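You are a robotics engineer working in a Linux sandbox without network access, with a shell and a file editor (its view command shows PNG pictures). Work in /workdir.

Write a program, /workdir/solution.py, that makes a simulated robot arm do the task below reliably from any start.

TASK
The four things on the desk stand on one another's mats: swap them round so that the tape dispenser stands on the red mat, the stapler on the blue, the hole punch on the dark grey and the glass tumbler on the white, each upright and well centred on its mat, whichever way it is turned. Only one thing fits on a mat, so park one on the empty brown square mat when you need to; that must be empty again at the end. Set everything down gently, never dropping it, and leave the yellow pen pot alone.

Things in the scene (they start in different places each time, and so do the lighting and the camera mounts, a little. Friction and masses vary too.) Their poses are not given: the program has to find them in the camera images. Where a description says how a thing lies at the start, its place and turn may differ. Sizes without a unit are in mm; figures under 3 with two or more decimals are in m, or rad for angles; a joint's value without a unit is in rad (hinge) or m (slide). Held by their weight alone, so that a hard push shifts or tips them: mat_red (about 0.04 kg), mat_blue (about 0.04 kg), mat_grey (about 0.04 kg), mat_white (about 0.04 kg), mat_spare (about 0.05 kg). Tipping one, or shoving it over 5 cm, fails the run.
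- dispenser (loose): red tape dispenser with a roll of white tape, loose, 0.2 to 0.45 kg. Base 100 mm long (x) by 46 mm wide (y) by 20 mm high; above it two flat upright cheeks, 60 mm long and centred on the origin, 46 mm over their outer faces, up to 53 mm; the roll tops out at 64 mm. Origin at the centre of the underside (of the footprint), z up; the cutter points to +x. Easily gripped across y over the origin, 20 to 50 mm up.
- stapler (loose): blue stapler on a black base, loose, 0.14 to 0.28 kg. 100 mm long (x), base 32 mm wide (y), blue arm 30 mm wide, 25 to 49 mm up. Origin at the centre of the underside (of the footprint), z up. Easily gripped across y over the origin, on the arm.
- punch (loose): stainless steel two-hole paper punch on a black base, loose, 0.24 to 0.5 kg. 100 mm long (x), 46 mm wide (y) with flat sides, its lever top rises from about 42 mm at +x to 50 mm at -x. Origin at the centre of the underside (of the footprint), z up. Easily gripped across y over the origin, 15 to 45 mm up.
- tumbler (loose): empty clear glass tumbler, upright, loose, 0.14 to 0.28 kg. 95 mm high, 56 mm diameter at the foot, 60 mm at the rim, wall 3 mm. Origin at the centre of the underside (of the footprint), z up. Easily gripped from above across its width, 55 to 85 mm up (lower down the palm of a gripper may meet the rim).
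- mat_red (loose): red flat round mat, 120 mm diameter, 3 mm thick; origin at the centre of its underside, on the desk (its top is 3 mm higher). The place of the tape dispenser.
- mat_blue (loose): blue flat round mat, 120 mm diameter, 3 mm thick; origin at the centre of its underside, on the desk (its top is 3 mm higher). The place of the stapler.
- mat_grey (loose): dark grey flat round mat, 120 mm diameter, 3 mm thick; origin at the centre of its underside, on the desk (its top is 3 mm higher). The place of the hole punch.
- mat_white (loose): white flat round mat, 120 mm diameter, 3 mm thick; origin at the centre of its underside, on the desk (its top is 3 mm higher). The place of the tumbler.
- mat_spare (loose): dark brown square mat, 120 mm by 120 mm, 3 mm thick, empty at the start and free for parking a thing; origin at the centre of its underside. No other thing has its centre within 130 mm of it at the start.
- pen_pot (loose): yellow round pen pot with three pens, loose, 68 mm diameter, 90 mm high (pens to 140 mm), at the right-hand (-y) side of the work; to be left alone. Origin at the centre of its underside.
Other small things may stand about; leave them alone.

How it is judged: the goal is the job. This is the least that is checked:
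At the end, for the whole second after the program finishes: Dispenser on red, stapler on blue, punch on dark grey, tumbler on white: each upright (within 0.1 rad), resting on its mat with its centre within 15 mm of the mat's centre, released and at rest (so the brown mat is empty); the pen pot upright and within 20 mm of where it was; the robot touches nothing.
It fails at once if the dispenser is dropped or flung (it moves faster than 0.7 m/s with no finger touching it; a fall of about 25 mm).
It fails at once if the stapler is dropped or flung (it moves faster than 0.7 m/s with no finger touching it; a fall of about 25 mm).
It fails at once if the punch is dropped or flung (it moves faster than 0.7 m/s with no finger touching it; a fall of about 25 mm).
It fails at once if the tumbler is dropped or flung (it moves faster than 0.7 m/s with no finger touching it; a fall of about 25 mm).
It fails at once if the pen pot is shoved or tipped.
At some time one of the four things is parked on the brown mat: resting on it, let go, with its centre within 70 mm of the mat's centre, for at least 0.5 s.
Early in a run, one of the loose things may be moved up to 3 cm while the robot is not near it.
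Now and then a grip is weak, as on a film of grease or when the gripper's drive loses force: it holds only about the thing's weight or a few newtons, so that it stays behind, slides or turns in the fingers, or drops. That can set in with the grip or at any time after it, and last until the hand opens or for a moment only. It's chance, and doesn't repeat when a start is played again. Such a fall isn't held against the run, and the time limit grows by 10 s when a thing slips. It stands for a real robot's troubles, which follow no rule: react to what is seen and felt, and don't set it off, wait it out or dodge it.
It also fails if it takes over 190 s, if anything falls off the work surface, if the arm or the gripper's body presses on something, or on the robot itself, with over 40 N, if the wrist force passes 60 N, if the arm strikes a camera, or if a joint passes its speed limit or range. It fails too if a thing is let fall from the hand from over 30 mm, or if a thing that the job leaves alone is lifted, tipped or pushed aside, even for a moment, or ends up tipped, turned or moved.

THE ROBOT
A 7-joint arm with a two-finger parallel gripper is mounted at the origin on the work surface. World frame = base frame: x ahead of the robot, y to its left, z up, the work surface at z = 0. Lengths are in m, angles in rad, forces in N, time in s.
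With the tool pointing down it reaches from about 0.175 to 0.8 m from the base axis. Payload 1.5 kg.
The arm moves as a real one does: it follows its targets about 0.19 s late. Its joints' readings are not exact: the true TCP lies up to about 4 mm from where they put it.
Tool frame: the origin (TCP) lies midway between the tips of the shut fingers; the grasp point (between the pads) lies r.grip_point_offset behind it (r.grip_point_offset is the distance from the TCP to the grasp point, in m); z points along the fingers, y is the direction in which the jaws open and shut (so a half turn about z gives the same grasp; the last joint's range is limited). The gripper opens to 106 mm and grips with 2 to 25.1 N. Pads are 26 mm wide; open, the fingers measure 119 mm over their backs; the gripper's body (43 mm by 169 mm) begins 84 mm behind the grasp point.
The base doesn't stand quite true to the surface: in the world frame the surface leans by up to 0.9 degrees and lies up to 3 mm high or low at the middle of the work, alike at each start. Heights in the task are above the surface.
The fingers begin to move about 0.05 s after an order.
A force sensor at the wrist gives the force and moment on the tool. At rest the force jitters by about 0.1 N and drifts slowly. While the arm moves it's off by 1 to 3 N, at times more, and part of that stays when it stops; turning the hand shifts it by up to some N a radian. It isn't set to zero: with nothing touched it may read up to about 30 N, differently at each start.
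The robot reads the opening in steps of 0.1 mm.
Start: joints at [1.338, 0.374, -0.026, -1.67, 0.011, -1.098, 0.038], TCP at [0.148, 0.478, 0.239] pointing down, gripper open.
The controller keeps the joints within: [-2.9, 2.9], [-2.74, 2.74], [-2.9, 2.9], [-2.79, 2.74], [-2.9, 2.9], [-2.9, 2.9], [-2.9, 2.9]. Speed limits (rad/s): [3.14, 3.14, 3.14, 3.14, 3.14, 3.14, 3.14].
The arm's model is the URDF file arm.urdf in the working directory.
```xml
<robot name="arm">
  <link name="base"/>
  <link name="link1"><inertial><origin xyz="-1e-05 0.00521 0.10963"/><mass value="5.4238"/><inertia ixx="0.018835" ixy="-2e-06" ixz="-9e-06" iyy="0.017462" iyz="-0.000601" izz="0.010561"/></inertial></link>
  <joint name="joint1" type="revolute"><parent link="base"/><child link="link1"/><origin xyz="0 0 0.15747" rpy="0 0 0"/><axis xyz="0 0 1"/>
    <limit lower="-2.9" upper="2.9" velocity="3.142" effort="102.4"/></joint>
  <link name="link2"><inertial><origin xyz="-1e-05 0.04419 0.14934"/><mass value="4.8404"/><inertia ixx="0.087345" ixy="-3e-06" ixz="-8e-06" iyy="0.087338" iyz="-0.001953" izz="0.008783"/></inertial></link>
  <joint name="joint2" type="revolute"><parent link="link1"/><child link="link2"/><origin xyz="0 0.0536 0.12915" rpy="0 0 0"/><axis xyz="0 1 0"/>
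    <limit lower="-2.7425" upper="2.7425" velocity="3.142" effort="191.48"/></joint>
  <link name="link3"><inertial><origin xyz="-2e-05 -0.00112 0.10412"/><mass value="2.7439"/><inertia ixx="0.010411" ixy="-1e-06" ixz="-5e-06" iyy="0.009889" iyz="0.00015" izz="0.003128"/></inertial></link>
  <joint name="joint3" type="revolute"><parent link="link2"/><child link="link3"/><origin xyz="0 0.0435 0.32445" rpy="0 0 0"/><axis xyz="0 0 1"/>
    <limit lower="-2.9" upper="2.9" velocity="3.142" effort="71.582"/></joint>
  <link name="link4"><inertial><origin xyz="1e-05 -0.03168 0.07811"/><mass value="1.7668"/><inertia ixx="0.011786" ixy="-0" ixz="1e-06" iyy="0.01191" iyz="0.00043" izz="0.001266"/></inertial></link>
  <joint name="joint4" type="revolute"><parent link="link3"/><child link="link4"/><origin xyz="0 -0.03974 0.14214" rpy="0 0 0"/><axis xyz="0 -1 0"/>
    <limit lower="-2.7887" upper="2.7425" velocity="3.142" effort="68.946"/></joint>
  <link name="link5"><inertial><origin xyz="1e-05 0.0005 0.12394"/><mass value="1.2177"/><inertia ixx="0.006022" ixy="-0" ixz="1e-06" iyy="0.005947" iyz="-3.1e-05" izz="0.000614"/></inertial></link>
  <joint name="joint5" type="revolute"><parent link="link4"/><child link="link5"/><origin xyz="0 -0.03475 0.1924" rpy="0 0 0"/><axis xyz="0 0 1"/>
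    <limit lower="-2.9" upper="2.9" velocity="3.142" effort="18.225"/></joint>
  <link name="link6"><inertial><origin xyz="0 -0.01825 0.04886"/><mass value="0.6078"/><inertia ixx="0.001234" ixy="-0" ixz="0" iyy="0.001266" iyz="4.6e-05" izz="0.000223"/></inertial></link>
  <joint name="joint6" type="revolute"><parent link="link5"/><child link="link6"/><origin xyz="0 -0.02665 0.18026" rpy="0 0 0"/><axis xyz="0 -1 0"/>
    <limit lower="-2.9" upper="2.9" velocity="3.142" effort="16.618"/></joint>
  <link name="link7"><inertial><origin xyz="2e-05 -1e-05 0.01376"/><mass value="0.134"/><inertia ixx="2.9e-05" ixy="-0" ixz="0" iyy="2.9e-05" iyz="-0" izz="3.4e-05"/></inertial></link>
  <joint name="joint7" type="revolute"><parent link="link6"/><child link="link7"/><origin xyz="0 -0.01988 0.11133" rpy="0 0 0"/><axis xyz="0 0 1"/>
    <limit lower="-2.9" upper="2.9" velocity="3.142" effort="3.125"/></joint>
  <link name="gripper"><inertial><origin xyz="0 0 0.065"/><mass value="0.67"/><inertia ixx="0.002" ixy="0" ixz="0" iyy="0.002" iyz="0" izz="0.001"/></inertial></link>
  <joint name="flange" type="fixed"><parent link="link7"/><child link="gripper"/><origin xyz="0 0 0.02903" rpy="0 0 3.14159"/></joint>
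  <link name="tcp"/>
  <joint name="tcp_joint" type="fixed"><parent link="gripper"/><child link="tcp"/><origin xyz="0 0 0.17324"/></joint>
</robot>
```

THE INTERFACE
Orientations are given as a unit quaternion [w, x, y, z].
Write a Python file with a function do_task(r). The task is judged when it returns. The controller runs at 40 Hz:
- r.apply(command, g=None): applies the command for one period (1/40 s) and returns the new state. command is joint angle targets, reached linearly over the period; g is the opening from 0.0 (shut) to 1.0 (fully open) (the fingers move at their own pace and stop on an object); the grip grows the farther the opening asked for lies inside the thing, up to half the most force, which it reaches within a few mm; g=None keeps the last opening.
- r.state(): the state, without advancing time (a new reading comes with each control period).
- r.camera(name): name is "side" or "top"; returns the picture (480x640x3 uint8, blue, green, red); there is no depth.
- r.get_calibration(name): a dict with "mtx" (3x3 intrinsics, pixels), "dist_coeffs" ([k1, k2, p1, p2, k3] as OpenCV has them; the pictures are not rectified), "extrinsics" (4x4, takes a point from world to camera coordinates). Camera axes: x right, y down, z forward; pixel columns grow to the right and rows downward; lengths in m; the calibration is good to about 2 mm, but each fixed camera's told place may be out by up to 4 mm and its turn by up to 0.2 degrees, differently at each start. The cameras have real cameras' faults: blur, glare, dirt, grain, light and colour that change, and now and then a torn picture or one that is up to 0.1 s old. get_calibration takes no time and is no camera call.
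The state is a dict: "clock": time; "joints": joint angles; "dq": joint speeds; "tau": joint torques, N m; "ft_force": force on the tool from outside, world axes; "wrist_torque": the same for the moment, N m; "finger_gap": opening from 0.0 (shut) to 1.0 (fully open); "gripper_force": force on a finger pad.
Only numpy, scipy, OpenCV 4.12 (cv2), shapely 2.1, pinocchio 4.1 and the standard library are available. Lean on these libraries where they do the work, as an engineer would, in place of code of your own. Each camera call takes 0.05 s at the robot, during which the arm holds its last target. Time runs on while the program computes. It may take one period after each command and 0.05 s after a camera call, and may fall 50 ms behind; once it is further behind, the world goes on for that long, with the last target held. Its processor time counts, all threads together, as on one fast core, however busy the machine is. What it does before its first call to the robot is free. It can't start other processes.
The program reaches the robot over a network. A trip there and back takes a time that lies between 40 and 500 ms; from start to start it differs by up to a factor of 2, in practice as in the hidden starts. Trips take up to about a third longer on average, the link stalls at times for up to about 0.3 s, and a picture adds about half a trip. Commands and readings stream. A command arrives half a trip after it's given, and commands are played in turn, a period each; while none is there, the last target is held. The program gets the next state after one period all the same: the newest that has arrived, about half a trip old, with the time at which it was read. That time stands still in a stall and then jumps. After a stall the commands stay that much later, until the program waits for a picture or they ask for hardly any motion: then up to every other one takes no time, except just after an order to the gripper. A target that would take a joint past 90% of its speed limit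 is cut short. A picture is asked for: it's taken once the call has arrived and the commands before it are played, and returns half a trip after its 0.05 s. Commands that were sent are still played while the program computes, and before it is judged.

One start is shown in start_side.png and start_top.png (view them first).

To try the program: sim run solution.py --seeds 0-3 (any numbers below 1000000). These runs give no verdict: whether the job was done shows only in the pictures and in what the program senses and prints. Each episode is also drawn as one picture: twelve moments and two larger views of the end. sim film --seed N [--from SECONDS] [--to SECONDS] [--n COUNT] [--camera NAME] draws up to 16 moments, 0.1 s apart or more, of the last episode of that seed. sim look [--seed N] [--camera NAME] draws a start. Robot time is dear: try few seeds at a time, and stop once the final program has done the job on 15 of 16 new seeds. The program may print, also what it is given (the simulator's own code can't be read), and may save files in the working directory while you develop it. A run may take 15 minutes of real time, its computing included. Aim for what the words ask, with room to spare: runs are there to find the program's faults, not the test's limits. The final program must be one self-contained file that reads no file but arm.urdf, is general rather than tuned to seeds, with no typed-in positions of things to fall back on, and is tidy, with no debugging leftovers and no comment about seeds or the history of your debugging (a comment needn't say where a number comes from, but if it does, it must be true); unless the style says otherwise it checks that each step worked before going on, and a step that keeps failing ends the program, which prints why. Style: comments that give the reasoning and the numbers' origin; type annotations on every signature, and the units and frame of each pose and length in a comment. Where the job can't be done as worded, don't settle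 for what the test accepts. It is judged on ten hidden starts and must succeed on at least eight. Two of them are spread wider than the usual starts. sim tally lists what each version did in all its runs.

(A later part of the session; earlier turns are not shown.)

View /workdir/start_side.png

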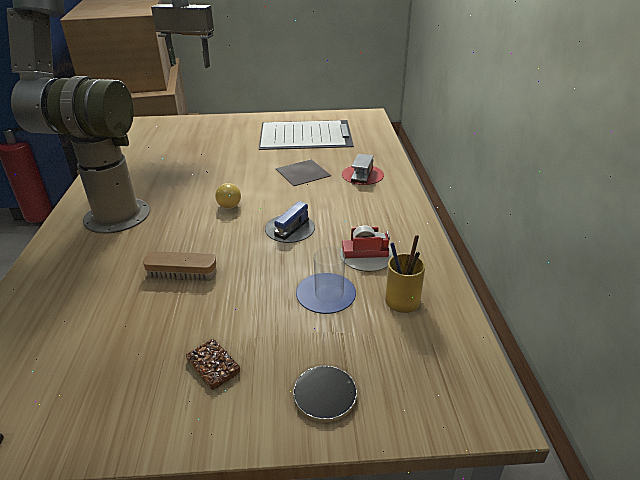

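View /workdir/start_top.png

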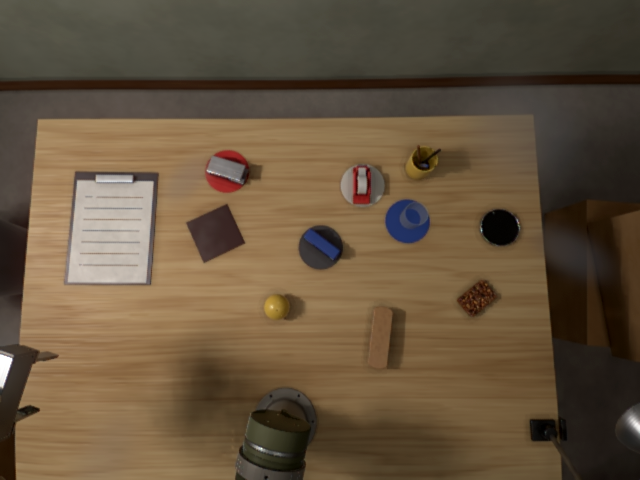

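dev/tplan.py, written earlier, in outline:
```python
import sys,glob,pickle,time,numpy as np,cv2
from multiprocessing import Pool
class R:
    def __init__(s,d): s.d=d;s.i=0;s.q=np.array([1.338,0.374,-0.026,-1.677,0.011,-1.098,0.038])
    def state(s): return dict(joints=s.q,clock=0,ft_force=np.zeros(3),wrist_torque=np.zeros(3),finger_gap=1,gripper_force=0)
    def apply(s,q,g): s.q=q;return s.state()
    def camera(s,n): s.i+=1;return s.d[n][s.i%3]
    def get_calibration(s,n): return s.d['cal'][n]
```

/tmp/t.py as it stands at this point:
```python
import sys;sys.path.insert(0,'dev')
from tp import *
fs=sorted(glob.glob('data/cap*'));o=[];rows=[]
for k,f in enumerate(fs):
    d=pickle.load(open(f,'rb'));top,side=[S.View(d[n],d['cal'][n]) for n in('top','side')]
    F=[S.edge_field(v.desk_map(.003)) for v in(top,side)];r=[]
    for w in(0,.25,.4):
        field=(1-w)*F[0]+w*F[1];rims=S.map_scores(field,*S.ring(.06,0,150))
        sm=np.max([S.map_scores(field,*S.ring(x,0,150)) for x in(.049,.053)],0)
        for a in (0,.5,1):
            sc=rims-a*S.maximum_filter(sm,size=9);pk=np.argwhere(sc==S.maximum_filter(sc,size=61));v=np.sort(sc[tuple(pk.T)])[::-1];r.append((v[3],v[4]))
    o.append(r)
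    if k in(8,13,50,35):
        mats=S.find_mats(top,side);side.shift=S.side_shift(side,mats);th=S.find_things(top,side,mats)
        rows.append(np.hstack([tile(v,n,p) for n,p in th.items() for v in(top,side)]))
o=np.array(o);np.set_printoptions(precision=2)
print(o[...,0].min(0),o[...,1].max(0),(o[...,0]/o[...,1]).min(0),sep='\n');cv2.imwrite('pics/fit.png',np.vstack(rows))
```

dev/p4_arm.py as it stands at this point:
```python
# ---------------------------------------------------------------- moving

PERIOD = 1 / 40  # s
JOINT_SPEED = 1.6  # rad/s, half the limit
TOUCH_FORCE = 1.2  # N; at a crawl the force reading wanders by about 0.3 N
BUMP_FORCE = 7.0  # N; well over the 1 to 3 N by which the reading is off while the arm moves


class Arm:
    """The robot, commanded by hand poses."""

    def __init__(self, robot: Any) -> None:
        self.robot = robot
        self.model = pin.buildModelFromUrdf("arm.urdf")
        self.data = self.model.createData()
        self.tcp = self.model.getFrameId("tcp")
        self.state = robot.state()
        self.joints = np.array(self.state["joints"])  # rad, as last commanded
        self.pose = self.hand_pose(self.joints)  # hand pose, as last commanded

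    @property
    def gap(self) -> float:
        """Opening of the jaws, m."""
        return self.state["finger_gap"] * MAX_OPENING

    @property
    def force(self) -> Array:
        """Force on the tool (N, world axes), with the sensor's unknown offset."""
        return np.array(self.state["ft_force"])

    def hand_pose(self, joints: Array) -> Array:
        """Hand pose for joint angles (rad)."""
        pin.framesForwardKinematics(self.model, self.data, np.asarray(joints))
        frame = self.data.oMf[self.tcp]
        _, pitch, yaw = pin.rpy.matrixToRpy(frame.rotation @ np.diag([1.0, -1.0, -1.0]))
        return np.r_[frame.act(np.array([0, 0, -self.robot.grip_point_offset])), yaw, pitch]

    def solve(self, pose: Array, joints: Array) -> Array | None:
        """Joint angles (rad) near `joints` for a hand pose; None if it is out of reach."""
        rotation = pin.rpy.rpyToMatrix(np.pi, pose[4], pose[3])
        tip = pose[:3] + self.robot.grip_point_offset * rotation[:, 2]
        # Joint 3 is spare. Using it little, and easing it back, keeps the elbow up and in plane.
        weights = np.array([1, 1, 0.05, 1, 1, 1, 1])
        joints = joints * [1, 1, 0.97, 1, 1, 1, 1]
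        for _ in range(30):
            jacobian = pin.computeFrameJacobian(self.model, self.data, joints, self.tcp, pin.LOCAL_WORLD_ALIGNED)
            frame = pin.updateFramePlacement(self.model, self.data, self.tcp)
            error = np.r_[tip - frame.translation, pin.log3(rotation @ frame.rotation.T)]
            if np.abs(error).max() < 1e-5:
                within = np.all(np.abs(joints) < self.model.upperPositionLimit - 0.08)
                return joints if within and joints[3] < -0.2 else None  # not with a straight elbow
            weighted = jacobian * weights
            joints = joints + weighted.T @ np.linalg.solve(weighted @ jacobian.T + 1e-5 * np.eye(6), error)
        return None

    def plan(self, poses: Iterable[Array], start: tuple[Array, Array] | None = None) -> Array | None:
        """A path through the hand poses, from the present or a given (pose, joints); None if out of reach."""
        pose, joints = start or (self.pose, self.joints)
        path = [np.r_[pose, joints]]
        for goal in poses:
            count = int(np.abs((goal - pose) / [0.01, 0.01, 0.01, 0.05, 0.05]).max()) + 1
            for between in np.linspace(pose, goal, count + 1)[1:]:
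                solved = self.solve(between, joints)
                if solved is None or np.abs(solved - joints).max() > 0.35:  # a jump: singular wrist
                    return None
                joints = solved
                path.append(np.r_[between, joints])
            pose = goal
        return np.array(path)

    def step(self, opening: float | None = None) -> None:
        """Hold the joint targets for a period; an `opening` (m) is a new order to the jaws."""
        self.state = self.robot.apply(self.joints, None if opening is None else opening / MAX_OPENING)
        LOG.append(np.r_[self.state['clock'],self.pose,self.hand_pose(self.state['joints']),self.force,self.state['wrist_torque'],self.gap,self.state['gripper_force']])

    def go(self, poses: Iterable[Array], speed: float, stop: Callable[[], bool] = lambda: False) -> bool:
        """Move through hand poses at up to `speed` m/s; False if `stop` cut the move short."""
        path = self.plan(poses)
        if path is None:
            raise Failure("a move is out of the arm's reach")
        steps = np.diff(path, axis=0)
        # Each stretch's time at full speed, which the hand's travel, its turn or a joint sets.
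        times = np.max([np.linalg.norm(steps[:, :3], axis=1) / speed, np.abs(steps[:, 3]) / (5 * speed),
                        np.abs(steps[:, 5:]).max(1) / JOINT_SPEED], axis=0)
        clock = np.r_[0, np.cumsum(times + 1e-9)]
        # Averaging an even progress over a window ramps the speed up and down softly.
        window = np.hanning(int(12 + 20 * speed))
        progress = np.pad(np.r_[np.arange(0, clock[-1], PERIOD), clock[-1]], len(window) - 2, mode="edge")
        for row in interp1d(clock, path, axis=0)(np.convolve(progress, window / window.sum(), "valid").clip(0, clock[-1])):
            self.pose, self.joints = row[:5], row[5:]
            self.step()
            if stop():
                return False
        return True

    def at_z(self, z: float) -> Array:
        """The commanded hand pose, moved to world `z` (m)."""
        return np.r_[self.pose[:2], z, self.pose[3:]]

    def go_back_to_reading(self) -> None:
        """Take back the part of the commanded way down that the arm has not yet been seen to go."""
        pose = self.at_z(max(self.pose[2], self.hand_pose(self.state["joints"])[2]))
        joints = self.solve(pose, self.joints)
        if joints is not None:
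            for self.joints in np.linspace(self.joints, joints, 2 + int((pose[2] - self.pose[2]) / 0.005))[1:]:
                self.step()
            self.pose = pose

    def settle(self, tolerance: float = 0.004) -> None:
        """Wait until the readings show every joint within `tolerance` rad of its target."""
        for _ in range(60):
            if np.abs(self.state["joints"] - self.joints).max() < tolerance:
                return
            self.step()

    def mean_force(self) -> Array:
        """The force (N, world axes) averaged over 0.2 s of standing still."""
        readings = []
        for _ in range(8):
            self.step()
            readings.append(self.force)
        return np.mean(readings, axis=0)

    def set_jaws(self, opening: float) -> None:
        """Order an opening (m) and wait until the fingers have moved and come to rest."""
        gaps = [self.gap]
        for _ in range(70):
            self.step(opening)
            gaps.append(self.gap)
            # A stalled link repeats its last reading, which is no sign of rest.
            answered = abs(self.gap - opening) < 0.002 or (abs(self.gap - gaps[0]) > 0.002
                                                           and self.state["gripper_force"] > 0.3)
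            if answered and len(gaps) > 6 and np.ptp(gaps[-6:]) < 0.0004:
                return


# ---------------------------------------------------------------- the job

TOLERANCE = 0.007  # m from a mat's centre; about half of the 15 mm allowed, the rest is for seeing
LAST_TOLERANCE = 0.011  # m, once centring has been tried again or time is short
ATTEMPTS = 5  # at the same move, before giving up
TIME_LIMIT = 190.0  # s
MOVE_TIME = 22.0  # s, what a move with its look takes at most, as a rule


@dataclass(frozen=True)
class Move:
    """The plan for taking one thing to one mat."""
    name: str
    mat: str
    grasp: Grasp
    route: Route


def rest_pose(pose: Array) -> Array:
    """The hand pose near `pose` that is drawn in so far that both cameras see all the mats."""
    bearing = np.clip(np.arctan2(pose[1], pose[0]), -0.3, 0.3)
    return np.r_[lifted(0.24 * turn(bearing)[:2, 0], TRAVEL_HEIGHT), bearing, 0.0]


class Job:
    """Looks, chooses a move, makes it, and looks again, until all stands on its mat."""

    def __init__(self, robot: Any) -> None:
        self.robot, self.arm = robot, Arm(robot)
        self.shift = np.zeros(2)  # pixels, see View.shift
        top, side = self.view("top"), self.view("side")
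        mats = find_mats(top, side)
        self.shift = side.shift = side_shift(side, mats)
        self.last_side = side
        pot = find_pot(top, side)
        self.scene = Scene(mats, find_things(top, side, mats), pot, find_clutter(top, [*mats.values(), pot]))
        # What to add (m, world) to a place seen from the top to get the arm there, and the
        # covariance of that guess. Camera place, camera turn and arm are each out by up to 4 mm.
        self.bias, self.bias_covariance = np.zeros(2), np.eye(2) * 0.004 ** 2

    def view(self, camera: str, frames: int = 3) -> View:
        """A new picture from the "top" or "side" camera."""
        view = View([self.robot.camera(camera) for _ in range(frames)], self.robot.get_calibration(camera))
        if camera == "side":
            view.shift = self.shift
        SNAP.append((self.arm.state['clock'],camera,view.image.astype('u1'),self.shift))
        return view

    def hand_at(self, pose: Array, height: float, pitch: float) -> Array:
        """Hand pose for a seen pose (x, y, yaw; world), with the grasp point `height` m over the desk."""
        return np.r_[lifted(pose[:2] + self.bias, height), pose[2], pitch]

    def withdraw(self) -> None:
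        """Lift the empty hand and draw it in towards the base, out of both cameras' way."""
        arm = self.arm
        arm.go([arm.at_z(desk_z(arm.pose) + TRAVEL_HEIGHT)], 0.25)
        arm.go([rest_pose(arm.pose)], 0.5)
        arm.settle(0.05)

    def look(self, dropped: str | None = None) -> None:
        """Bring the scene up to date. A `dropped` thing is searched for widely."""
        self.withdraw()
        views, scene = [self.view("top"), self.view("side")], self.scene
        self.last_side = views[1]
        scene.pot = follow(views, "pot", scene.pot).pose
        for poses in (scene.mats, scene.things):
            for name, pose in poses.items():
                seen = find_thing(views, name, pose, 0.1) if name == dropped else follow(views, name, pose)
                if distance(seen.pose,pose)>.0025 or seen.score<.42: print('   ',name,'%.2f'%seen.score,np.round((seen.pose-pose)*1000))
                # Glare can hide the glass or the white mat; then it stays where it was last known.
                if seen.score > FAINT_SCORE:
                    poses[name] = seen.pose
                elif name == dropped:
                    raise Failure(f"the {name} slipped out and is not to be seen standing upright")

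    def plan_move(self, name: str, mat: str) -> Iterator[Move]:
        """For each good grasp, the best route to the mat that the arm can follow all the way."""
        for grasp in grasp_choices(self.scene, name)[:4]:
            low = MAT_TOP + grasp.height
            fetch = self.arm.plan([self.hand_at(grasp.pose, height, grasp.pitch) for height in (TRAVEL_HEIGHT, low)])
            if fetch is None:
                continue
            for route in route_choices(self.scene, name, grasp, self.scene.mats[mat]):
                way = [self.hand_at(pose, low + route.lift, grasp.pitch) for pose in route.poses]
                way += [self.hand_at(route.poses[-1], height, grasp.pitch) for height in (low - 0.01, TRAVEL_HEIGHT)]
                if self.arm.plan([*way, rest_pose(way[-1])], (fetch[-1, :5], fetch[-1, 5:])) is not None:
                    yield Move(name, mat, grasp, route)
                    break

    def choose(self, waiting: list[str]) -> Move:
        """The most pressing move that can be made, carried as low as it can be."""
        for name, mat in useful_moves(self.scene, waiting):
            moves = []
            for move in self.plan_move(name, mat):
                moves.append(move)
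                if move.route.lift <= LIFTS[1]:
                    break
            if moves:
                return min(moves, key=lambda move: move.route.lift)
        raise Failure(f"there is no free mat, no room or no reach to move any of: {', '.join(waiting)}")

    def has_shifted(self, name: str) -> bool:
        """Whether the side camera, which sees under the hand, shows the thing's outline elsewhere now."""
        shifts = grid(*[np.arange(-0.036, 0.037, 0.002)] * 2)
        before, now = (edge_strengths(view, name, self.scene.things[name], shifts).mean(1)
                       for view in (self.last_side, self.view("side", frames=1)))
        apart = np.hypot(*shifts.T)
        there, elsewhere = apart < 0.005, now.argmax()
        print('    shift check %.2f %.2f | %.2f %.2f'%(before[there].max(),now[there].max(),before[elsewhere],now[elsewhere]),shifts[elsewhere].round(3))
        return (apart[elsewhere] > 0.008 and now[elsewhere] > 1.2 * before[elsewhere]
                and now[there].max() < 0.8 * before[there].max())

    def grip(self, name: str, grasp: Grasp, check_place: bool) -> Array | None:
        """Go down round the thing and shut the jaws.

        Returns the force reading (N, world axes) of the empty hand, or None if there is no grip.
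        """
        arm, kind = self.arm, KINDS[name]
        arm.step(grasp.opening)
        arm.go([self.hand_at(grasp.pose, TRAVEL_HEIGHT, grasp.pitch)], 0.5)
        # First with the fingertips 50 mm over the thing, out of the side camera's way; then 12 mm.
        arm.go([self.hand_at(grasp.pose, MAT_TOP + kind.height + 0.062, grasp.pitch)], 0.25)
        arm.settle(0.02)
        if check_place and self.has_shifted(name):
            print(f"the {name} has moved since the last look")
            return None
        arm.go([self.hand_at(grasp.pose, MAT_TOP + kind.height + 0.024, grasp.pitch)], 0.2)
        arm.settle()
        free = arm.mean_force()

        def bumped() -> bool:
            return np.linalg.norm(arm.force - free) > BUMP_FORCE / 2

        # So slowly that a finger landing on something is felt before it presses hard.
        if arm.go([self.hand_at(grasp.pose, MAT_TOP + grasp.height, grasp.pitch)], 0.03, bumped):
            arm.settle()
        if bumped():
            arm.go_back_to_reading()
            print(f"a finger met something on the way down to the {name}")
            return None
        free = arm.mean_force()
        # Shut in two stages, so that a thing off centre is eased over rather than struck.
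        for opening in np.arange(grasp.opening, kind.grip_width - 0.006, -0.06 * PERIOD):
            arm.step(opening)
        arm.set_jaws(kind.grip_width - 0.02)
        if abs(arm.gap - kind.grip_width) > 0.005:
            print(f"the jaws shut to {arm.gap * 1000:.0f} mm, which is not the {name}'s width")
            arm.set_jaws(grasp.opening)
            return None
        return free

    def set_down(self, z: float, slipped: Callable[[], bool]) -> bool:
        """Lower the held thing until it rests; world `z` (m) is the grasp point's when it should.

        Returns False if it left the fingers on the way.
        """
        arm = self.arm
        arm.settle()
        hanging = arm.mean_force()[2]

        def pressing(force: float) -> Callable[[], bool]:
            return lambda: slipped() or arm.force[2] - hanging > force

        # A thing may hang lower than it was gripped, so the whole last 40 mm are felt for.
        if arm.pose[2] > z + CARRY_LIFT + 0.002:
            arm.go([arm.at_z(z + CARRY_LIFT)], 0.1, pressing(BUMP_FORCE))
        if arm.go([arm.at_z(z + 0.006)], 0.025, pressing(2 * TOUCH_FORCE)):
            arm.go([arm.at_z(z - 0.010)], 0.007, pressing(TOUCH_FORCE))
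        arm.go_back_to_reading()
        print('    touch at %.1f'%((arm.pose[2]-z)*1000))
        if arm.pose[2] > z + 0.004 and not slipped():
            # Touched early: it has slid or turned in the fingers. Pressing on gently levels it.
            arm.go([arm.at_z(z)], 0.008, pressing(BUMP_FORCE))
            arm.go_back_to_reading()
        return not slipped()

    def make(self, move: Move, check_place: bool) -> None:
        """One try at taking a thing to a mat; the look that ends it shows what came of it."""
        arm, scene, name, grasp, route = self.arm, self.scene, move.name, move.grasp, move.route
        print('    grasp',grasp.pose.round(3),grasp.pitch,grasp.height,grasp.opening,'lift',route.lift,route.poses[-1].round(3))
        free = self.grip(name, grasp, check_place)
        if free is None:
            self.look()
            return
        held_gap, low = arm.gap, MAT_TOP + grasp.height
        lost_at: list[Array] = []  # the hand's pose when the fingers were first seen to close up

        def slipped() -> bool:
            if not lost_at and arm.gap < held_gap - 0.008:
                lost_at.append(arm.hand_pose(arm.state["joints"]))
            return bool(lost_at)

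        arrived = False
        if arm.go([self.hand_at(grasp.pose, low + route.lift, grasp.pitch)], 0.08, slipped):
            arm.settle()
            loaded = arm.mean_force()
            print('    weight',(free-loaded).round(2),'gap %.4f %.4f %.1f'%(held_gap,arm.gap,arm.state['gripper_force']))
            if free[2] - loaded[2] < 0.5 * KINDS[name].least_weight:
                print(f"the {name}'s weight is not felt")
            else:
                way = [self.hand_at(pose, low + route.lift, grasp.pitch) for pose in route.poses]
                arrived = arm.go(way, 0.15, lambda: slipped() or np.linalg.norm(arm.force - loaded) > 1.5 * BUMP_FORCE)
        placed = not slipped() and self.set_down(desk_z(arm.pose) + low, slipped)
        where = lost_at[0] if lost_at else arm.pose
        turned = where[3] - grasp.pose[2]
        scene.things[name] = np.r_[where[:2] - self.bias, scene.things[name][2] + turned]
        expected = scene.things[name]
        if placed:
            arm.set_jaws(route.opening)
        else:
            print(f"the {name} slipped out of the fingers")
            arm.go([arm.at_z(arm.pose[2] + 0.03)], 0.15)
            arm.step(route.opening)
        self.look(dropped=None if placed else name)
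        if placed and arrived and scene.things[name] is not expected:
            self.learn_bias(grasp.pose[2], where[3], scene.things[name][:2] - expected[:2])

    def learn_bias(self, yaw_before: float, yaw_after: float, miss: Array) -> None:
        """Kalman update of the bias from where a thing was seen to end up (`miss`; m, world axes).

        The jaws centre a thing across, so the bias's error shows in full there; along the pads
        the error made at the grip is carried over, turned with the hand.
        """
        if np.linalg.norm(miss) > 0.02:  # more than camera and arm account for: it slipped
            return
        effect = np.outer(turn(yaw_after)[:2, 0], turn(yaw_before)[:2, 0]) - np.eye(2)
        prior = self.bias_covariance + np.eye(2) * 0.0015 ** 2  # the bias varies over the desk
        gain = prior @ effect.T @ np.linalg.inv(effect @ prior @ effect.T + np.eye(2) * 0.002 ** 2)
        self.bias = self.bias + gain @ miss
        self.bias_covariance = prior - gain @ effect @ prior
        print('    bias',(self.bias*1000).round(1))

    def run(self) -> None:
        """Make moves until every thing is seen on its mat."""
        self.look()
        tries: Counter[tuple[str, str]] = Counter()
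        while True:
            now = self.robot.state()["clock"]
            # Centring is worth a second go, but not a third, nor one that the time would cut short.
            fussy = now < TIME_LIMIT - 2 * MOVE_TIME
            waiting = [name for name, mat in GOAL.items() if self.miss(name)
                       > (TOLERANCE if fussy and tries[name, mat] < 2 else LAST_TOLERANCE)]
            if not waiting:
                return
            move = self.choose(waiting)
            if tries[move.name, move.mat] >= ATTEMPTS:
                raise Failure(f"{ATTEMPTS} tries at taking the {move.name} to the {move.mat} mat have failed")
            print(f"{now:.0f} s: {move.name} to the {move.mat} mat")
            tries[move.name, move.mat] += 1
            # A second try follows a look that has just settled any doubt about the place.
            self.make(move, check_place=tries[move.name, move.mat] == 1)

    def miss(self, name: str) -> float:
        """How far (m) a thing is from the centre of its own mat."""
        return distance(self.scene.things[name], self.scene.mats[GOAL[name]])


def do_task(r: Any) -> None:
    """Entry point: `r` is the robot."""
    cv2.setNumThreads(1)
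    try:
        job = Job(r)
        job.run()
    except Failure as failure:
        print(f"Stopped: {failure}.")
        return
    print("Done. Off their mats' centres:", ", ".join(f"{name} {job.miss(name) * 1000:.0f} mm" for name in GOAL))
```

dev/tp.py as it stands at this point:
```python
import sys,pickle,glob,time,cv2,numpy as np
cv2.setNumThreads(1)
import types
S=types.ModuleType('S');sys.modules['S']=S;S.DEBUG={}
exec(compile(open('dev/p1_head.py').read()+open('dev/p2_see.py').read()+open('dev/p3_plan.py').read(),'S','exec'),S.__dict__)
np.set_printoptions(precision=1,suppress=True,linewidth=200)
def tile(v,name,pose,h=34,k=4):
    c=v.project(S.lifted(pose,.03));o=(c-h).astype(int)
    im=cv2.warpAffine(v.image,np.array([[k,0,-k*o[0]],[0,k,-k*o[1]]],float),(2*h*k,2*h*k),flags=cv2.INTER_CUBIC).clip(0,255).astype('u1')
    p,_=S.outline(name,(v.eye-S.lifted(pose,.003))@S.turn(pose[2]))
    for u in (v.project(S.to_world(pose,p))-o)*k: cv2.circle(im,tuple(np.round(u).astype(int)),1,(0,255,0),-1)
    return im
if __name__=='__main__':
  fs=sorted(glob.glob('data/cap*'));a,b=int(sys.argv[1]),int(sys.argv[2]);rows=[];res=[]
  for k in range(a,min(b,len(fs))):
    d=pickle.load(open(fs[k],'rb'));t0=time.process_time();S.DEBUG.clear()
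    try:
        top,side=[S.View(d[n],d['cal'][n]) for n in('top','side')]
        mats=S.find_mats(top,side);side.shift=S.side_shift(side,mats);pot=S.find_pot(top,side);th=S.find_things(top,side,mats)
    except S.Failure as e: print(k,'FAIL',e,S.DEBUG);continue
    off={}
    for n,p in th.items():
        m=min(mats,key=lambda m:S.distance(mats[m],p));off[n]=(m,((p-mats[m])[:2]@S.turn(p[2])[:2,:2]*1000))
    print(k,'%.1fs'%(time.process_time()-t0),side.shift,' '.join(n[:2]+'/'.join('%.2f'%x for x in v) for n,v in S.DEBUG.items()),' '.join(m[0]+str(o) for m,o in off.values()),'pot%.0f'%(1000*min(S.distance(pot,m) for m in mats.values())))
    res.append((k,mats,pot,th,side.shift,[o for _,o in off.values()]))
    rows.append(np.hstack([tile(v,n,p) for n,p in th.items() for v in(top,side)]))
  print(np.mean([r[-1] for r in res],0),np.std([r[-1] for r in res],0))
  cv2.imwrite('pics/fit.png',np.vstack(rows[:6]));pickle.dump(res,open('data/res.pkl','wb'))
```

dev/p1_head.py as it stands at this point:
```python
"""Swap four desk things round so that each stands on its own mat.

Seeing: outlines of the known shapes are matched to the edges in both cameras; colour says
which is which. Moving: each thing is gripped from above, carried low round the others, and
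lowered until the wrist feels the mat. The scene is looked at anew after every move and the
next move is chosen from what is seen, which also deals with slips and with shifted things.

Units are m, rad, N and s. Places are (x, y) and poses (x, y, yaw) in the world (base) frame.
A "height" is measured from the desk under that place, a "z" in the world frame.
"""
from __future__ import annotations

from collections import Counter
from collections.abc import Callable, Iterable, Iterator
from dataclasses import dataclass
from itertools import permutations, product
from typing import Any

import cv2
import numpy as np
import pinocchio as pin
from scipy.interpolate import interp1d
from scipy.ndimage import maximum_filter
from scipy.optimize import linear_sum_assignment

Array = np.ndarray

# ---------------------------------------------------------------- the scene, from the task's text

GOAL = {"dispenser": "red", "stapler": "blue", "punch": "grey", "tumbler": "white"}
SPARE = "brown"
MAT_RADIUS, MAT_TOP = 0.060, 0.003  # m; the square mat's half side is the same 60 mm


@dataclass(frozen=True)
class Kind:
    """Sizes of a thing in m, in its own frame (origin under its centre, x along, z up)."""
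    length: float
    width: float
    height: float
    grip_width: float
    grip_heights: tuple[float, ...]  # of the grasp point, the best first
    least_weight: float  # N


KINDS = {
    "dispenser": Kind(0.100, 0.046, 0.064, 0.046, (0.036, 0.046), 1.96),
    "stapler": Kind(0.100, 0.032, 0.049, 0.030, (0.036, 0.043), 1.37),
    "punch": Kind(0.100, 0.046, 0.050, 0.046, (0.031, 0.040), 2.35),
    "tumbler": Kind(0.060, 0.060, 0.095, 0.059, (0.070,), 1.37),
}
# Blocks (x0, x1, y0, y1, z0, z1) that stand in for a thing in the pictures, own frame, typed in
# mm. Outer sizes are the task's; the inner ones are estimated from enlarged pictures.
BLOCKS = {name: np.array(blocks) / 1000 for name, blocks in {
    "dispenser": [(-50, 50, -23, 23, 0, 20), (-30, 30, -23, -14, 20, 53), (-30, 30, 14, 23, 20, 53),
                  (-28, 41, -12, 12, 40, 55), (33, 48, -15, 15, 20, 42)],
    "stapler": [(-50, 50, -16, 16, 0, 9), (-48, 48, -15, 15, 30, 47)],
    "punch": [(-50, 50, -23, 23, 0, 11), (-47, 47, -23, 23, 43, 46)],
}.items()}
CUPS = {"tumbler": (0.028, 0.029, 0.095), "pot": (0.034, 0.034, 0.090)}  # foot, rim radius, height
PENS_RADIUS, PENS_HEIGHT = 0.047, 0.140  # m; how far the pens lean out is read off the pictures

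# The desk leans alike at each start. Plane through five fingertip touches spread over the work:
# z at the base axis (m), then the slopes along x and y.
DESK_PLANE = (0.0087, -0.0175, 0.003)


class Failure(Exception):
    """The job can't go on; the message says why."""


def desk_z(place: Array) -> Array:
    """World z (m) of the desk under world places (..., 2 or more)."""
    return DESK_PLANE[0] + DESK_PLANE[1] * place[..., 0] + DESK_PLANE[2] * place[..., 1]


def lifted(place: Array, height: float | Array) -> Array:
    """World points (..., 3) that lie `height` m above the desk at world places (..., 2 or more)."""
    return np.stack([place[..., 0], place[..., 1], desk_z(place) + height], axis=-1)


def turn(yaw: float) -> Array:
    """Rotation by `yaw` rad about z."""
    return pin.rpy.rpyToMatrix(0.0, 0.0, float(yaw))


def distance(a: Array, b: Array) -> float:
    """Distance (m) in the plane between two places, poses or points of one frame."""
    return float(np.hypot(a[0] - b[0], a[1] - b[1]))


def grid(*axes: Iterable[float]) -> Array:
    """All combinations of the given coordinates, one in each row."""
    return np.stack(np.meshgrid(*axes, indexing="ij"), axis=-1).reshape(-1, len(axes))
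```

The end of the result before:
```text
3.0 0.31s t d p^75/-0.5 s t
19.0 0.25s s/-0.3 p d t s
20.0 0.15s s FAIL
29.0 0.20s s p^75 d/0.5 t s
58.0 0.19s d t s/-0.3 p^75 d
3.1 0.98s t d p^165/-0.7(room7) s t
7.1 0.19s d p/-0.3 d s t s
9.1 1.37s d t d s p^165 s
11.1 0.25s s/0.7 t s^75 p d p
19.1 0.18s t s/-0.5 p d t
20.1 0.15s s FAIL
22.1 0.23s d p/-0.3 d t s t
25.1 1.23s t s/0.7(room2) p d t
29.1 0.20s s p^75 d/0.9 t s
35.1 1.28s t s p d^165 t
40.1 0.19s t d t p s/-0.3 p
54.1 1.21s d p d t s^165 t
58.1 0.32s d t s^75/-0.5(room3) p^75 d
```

```bash
cd /workdir; cat > /tmp/t.py <<'E'
import sys;sys.path.insert(0,'dev')
from tplan import *
np.set_printoptions(precision=3,suppress=True)
J=S.Job(R(pickle.load(open(fs[20],'rb'))));J.withdraw();sc=J.scene;print(sc.things,sc.pot)
for p in (0,.3,-.3,.5,-.5,.7,-.7,.9,-.9):
  g=np.r_[sc.things['punch'][:2],(sc.things['punch'][2]+1.57)%np.pi-1.57]
  print(p,[round(float(S.Obstacles(sc,'punch',False).room(S.hand_points(.09,p)+[0,0,.003+h],g)),4) for h in(.031,.04)],[J.arm.plan([J.hand_at(g,h,p) for h in hs]) is not None for hs in ((.19,),(.19,.034),(.034,))])
E
python3 /tmp/t.py
```

```text
{'dispenser': array([ 0.555, -0.092, -0.06 ]), 'stapler': array([0.596, 0.139, 2.236]), 'punch': array([ 0.645, -0.295,  2.88 ]), 'tumbler': array([ 0.452, -0.278,  0.   ])} [ 0.595 -0.418  0.   ]
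0 [-0.001, -0.001] [True, True, True]
0.3 [0.0046, 0.0046] [True, True, True]
-0.3 [-0.0008, 0.0012] [True, True, True]
0.5 [0.0139, 0.0139] [False, False, False]
-0.5 [-0.001, -0.001] [True, True, True]
0.7 [0.0243, 0.0243] [False, False, False]
-0.7 [0.0041, 0.0041] [True, True, True]
0.9 [0.0334, 0.0334] [False, False, False]
-0.9 [0.0125, 0.0131] [True, False, False]
```

```bash
cd /workdir; python3 - <<'E'
s=open('dev/p4_arm.py').read()
s=s.replace("grasp_choices(self.scene, name)[:4]:","grasp_choices(self.scene, name):").replace("            for move in self.plan_move(name, mat):","            for move in islice(self.plan_move(name, mat), 2):")
open('dev/p4_arm.py','w').write(s)
s=open('dev/p1_head.py').read().replace("import permutations, product","import islice, permutations, product");open('dev/p1_head.py','w').write(s)
E
sh dev/mk.sh; OMP_NUM_THREADS=1 python3 dev/tplan.py 0 1 2;  sim run dev/dbg.py --seeds 5-12 | grep -v -E "bias|grasp|drawn"
```

```text
3.0 0.30s t d p^75/-0.5 s t
19.0 0.25s s/-0.3 p d t s
20.0 0.27s s p^75/0.3(room4) s d t d
29.0 0.19s s p^75 d/0.5 t s
58.0 0.18s d t s/-0.3 p^75 d
3.1 0.95s t d p^165/-0.7(room7) s t
7.1 0.19s d p/-0.3 d s t s
9.1 0.64s d t d s p^165 s
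11.1 0.25s s/0.7 t s^75 p d p
19.1 0.22s t s/-0.5 p d t
20.1 0.15s s FAIL
22.1 0.19s d p/-0.3 d t s t
25.1 1.22s t s/0.7(room2) p d t
29.1 0.18s s p^75 d/0.9 t s
35.1 0.60s t s p d^165 t
40.1 0.21s t d t p s/-0.3 p
54.1 0.58s d p d t s^165 t
58.1 0.30s d t s^75/-0.5(room3) p^75 d
3.2 0.30s t d p^75/-0.5 s t
9.2 0.63s d t d s p^165 s
19.2 0.22s s/-0.3 p d t s
20.2 0.26s s p^75/0.3(room4) s d t d
29.2 0.18s s p^75 d/0.5 t s
54.2 0.52s d p d t s^165 t
58.2 0.19s d t s/-0.3 p^75 d
seed 5: ran (117.56 s, 6.62 s of it while the program computed)
  peaks (forces smoothed over 0.04 s; joint_speed as a share of its limit): {'wrist_N': 7.78, 'joint_speed': 0.46}
  printed:
    7 s: tumbler to the brown mat
        shift check 0.21 0.18 | 0.28 0.24 [-0.006 -0.03 ]
        weight [0.05 0.09 1.76] gap 0.0586 0.0586 12.6
        touch at -0.3
        tumbler 0.45 [-0.  3.  0.]
    23 s: dispenser to the red mat
        shift check 0.41 0.42 | 0.41 0.42 [0.002 0.002]
        weight [-0.03  0.15  2.63] gap 0.0461 0.0461 12.5
        touch at 0.6
    41 s: tumbler to the white mat
        shift check 0.48 0.47 | 0.48 0.47 [0.    0.002]
        weight [0.2  0.02 1.53] gap 0.0586 0.0586 12.6
        touch at -0.4
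        tumbler 0.66 [ 1. -3.  0.]
    60 s: punch to the brown mat
        shift check 0.97 0.97 | 0.97 0.97 [-0.002  0.   ]
        weight [ 0.17 -0.02  4.76] gap 0.0459 0.0459 12.5
        touch at 0.8
        punch 0.93 [  3.   2. -30.]
    78 s: stapler to the blue mat
        shift check 0.71 0.73 | 0.71 0.73 [ 0.    -0.002]
        weight [-0.09 -0.05  1.45] gap 0.0300 0.0300 12.5
        touch at 0.8
    95 s: punch to the grey mat
        shift check 0.91 0.93 | 0.91 0.93 [-0.002  0.002]
        weight [-0.02 -0.08  4.75] gap 0.0462 0.0462 12.4
        touch at -1.5
    Done. Off their mats' centres: dispenser 2 mm, stapler 1 mm, punch 2 mm, tumbler 3 mm
    log 9392510
seed 6: ran (118.8 s, 6.58 s of it while the program computed)
  peaks (forces smoothed over 0.04 s; joint_speed as a share of its limit): {'wrist_N': 12.23, 'joint_speed': 0.49}
  printed:
        tumbler 0.57 [ 1. -6.  0.]
    7 s: dispenser to the brown mat
        shift check 0.44 0.48 | 0.44 0.48 [0. 0.]
        weight [-0.14 -0.3   2.93] gap 0.0465 0.0465 12.3
        touch at -1.0
    25 s: punch to the grey mat
        shift check 0.77 0.78 | 0.77 0.78 [0.    0.002]
        weight [0.14 0.04 3.02] gap 0.0461 0.0459 12.6
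        touch at 2.2
    42 s: dispenser to the red mat
        shift check 0.44 0.43 | 0.44 0.43 [0.    0.004]
        weight [-0.01 -0.06  2.74] gap 0.0461 0.0461 12.5
        touch at 1.7
        dispenser 0.53 [ -3.  -1. -45.]
    62 s: tumbler to the brown mat
        shift check 0.45 0.48 | 0.45 0.48 [0.    0.004]
        weight [-0.01  0.15  1.41] gap 0.0599 0.0599 12.6
        touch at -1.0
        punch 0.89 [-3. -5.  0.]
        tumbler 0.69 [ 1. -3.  0.]
    80 s: stapler to the blue mat
        shift check 0.66 0.65 | 0.66 0.65 [-0.002 -0.002]
        weight [-0.07  0.13  2.11] gap 0.0300 0.0300 12.5
        touch at -0.4
        stapler 0.66 [ 0.  3. 30.]
        punch 0.89 [4. 5. 0.]
    97 s: tumbler to the white mat
        shift check 0.68 0.63 | 0.68 0.63 [0.    0.002]
        weight [-0.09 -0.03  1.38] gap 0.0595 0.0595 12.6
        touch at 1.6
        punch 0.89 [-2. -3.  0.]
        tumbler 0.72 [1. 3. 0.]
    Done. Off their mats' centres: dispenser 3 mm, stapler 3 mm, punch 3 mm, tumbler 3 mm
    log 9393207
seed 7: ran (139.87 s, 8.67 s of it while the program computed)
  peaks (forces smoothed over 0.04 s; joint_speed as a share of its limit): {'wrist_N': 11.75, 'joint_speed': 0.5}
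  printed:
    6 s: dispenser to the brown mat
        shift check 0.72 0.73 | 0.72 0.73 [0.    0.002]
    the dispenser slipped out of the fingers
    19 s: dispenser to the brown mat
        weight [-0.1  -0.02  3.62] gap 0.0459 0.0459 12.5
        touch at -0.1
    36 s: punch to the grey mat
        shift check 0.83 0.86 | 0.84 0.86 [ 0.    -0.006]
        weight [-0.15  0.1   4.36] gap 0.0459 0.0459 12.5
        touch at 1.5
        punch 0.79 [ 4.  1. 15.]
    55 s: dispenser to the red mat
        shift check 0.52 0.51 | 0.56 0.56 [ 0.   -0.02]
        weight [0.18 0.25 3.24] gap 0.0459 0.0459 12.5
        touch at -1.3
    74 s: stapler to the brown mat
        shift check 0.88 0.90 | 0.88 0.90 [0. 0.]
        weight [-0.16 -0.01  1.89] gap 0.0300 0.0300 12.5
        touch at -0.9
    91 s: tumbler to the white mat
        shift check 0.25 0.25 | 0.39 0.38 [-0.004 -0.034]
        weight [-0.02  0.31 -0.11] gap 0.0576 0.0390 0.0
    the tumbler's weight is not felt
    the tumbler slipped out of the fingers
        tumbler 0.56 [ 1. -4. -0.]
    104 s: tumbler to the white mat
        weight [ 0.22 -0.02  1.77] gap 0.0576 0.0576 12.6
        touch at -0.1
    121 s: stapler to the blue mat
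        shift check 0.78 0.79 | 0.78 0.79 [ 0.    -0.004]
        weight [ 0.09 -0.19  2.16] gap 0.0300 0.0300 12.5
        touch at 0.9
    Done. Off their mats' centres: dispenser 1 mm, stapler 1 mm, punch 4 mm, tumbler 2 mm
    log 9415138
seed 8: ran (112.85 s, 6.58 s of it while the program computed)
  peaks (forces smoothed over 0.04 s; joint_speed as a share of its limit): {'wrist_N': 6.67, 'joint_speed': 0.51}
  printed:
    6 s: dispenser to the brown mat
        shift check 0.53 0.55 | 0.53 0.55 [0. 0.]
        weight [ 0.15 -0.16  3.17] gap 0.0459 0.0459 12.5
        touch at 0.2
    23 s: tumbler to the white mat
        shift check 0.55 0.54 | 0.59 0.57 [0.    0.006]
        weight [ 0.06 -0.05  2.19] gap 0.0600 0.0600 12.6
        touch at -1.2
    41 s: dispenser to the red mat
        shift check 0.46 0.47 | 0.46 0.47 [ 0.    -0.002]
        weight [0.28 0.18 3.2 ] gap 0.0459 0.0459 12.5
        touch at 0.9
    59 s: stapler to the brown mat
        shift check 0.84 0.84 | 0.84 0.84 [0. 0.]
        weight [-0.11  0.26  1.79] gap 0.0300 0.0300 12.5
        touch at 0.2
    76 s: punch to the grey mat
        shift check 0.94 0.80 | 0.94 0.80 [0.    0.002]
        weight [ 0.32 -0.04  3.47] gap 0.0459 0.0459 12.5
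        touch at 0.4
    93 s: stapler to the blue mat
        shift check 0.82 0.81 | 0.82 0.81 [0. 0.]
        weight [-0.13  0.11  2.  ] gap 0.0306 0.0306 12.2
        touch at -0.1
        stapler 0.71 [  1.  -5. -15.]
    Done. Off their mats' centres: dispenser 2 mm, stapler 5 mm, punch 0 mm, tumbler 2 mm
    log 9386812
seed 9: ran (136.97 s, 8.27 s of it while the program computed)
  peaks (forces smoothed over 0.04 s; joint_speed as a share of its limit): {'wrist_N': 7.57, 'joint_speed': 0.51}
  printed:
    6 s: tumbler to the brown mat
        shift check 0.64 0.66 | 0.64 0.66 [0. 0.]
        weight [ 0.01 -0.02  1.84] gap 0.0580 0.0580 12.5
        touch at 0.9
        tumbler 0.56 [1. 4. 0.]
    23 s: stapler to the blue mat
        shift check 0.56 0.62 | 0.56 0.62 [0.002 0.002]
        weight [-0.02 -0.09  2.16] gap 0.0300 0.0300 12.5
        touch at -0.2
        stapler 0.61 [ 3.  8. 15.]
    40 s: punch to the grey mat
        shift check 0.97 0.97 | 0.97 0.97 [-0.002 -0.004]
    the punch slipped out of the fingers
        stapler 0.61 [ 6. -9. 45.]
        punch 0.98 [  4.  -3. -25.]
    53 s: punch to the grey mat
        weight [0.09 0.21 3.75] gap 0.0461 0.0461 12.5
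        touch at 1.7
        punch 1.06 [  4.   0. -15.]
    73 s: dispenser to the red mat
        shift check 0.37 0.36 | 0.40 0.40 [0.    0.008]
        weight [ 0.03 -0.16  2.43] gap 0.0462 0.0462 12.5
        touch at -1.6
        dispenser 0.46 [ 3. -4.  0.]
    91 s: tumbler to the white mat
        shift check 0.48 0.46 | 0.48 0.46 [0.    0.002]
        weight [-0.07  0.04  0.32] gap 0.0592 0.0390 0.0
    the tumbler's weight is not felt
    the tumbler slipped out of the fingers
    103 s: tumbler to the white mat
        weight [-0.06 -0.07  1.8 ] gap 0.0576 0.0576 12.6
        touch at -1.0
    120 s: stapler to the blue mat
        weight [0.07 0.11 2.13] gap 0.0302 0.0302 12.4
        touch at -0.0
        stapler 0.59 [-2.  5. 30.]
    Done. Off their mats' centres: dispenser 2 mm, stapler 6 mm, punch 4 mm, tumbler 2 mm
    log 9493998
seed 10: ran (112.12 s, 6.58 s of it while the program computed)
  peaks (forces smoothed over 0.04 s; joint_speed as a share of its limit): {'wrist_N': 8.37, 'joint_speed': 0.5}
  printed:
    6 s: tumbler to the brown mat
        shift check 0.47 0.54 | 0.47 0.54 [-0.002  0.002]
        weight [-0.   -0.    1.78] gap 0.0599 0.0599 12.6
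        touch at -0.1
        tumbler 0.60 [1. 5. 0.]
    23 s: stapler to the blue mat
        shift check 0.70 0.70 | 0.70 0.70 [0. 0.]
        weight [ 0.16 -0.04  2.07] gap 0.0300 0.0300 12.5
        touch at -0.7
    40 s: tumbler to the white mat
        shift check 0.53 0.53 | 0.53 0.53 [0.    0.002]
        weight [ 0.27 -0.09  1.88] gap 0.0578 0.0578 12.6
        touch at 0.8
        tumbler 0.86 [ 3. -3.  0.]
    57 s: punch to the brown mat
        shift check 1.04 1.03 | 1.03 1.03 [-0.002 -0.002]
        weight [ 0.22 -0.19  2.5 ] gap 0.0463 0.0463 12.4
        touch at -0.4
        red 0.98 [ 3. -1.  0.]
    74 s: dispenser to the red mat
        shift check 0.37 0.35 | 0.37 0.35 [0. 0.]
        weight [ 0.31 -0.35  2.97] gap 0.0462 0.0462 12.5
        touch at 1.0
        dispenser 0.37 [  0.  -1. -40.]
    93 s: punch to the grey mat
        shift check 1.06 1.09 | 1.06 1.09 [ 0.    -0.002]
        weight [0.04 0.01 2.82] gap 0.0461 0.0461 12.5
        touch at -0.6
        dispenser 0.38 [-1.  1. 15.]
    Done. Off their mats' centres: dispenser 1 mm, stapler 1 mm, punch 2 mm, tumbler 4 mm
    log 9473988
seed 11: ran (116.35 s, 6.5 s of it while the program computed)
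  peaks (forces smoothed over 0.04 s; joint_speed as a share of its limit): {'wrist_N': 14.53, 'joint_speed': 0.49}
  printed:
    6 s: stapler to the brown mat
        shift check 0.81 0.87 | 0.81 0.87 [ 0.    -0.002]
        weight [ 0.09 -0.15  2.52] gap 0.0300 0.0300 12.5
        touch at -0.9
        stapler 0.79 [  2.  -4. -15.]
        tumbler 0.32 [ 0. -1.  0.]
    24 s: tumbler to the white mat
        shift check 0.41 0.44 | 0.45 0.47 [ 0.002 -0.018]
        weight [-0.01 -0.14  2.39] gap 0.0596 0.0596 12.6
        touch at -0.6
        tumbler 0.57 [3. 2. 0.]
    42 s: stapler to the blue mat
        shift check 0.84 0.74 | 0.81 0.74 [ 0.    -0.002]
        weight [-0.23 -0.18  2.95] gap 0.0300 0.0300 12.5
        touch at 1.6
        stapler 0.42 [ -13.  -42. -176.]
    61 s: punch to the brown mat
        shift check 0.99 1.09 | 0.99 1.09 [0. 0.]
        weight [0.01 0.11 3.56] gap 0.0459 0.0459 12.5
        touch at -1.2
        stapler 0.59 [ 14.  44. 191.]
        tumbler 0.28 [-0. -1.  0.]
    79 s: dispenser to the red mat
        shift check 0.51 0.46 | 0.51 0.46 [0.    0.002]
        weight [0.21 0.08 2.61] gap 0.0465 0.0465 12.3
        touch at -0.8
    96 s: punch to the grey mat
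        shift check 0.95 0.85 | 0.95 0.85 [ 0.002 -0.002]
        weight [-0.01 -0.22  3.49] gap 0.0459 0.0459 12.5
        touch at 2.1
        stapler 0.40 [  1.  -3. -70.]
        punch 0.96 [  2.   3. -30.]
        tumbler 0.16 [  2. -11.   0.]
    Done. Off their mats' centres: dispenser 1 mm, stapler 2 mm, punch 2 mm, tumbler 3 mm
    log 9474333
seed 12: ran (122.04 s, 6.72 s of it while the program computed)
  peaks (forces smoothed over 0.04 s; joint_speed as a share of its limit): {'wrist_N': 8.88, 'joint_speed': 0.51}
  printed:
    7 s: tumbler to the brown mat
        shift check 0.57 0.56 | 0.57 0.56 [0.002 0.004]
        weight [0.06 0.23 1.57] gap 0.0596 0.0596 12.6
        touch at -0.1
        tumbler 0.62 [2. 6. 0.]
    24 s: stapler to the blue mat
        shift check 0.88 0.88 | 0.88 0.88 [0. 0.]
        weight [-0.23  0.13  2.56] gap 0.0300 0.0300 12.5
        touch at 1.0
    43 s: tumbler to the white mat
        shift check 0.61 0.63 | 0.61 0.63 [0.    0.002]
        weight [0.08 0.16 1.75] gap 0.0597 0.0597 12.6
        touch at -0.8
    60 s: dispenser to the brown mat
        shift check 0.30 0.33 | 0.31 0.35 [0.004 0.004]
        weight [0.13 0.13 3.33] gap 0.0461 0.0461 12.5
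        touch at -0.3
        dispenser 0.60 [ 3. -2.  0.]
    79 s: punch to the grey mat
        shift check 0.87 0.90 | 0.86 0.90 [0.002 0.   ]
        weight [0.03 0.07 3.12] gap 0.0459 0.0459 12.5
        touch at 1.4
    101 s: dispenser to the red mat
        shift check 0.38 0.39 | 0.40 0.41 [0.   0.01]
        weight [0.09 0.16 3.26] gap 0.0464 0.0464 12.4
        touch at -1.1
    Done. Off their mats' centres: dispenser 1 mm, stapler 1 mm, punch 1 mm, tumbler 0 mm
    log 9496035
8 run
```

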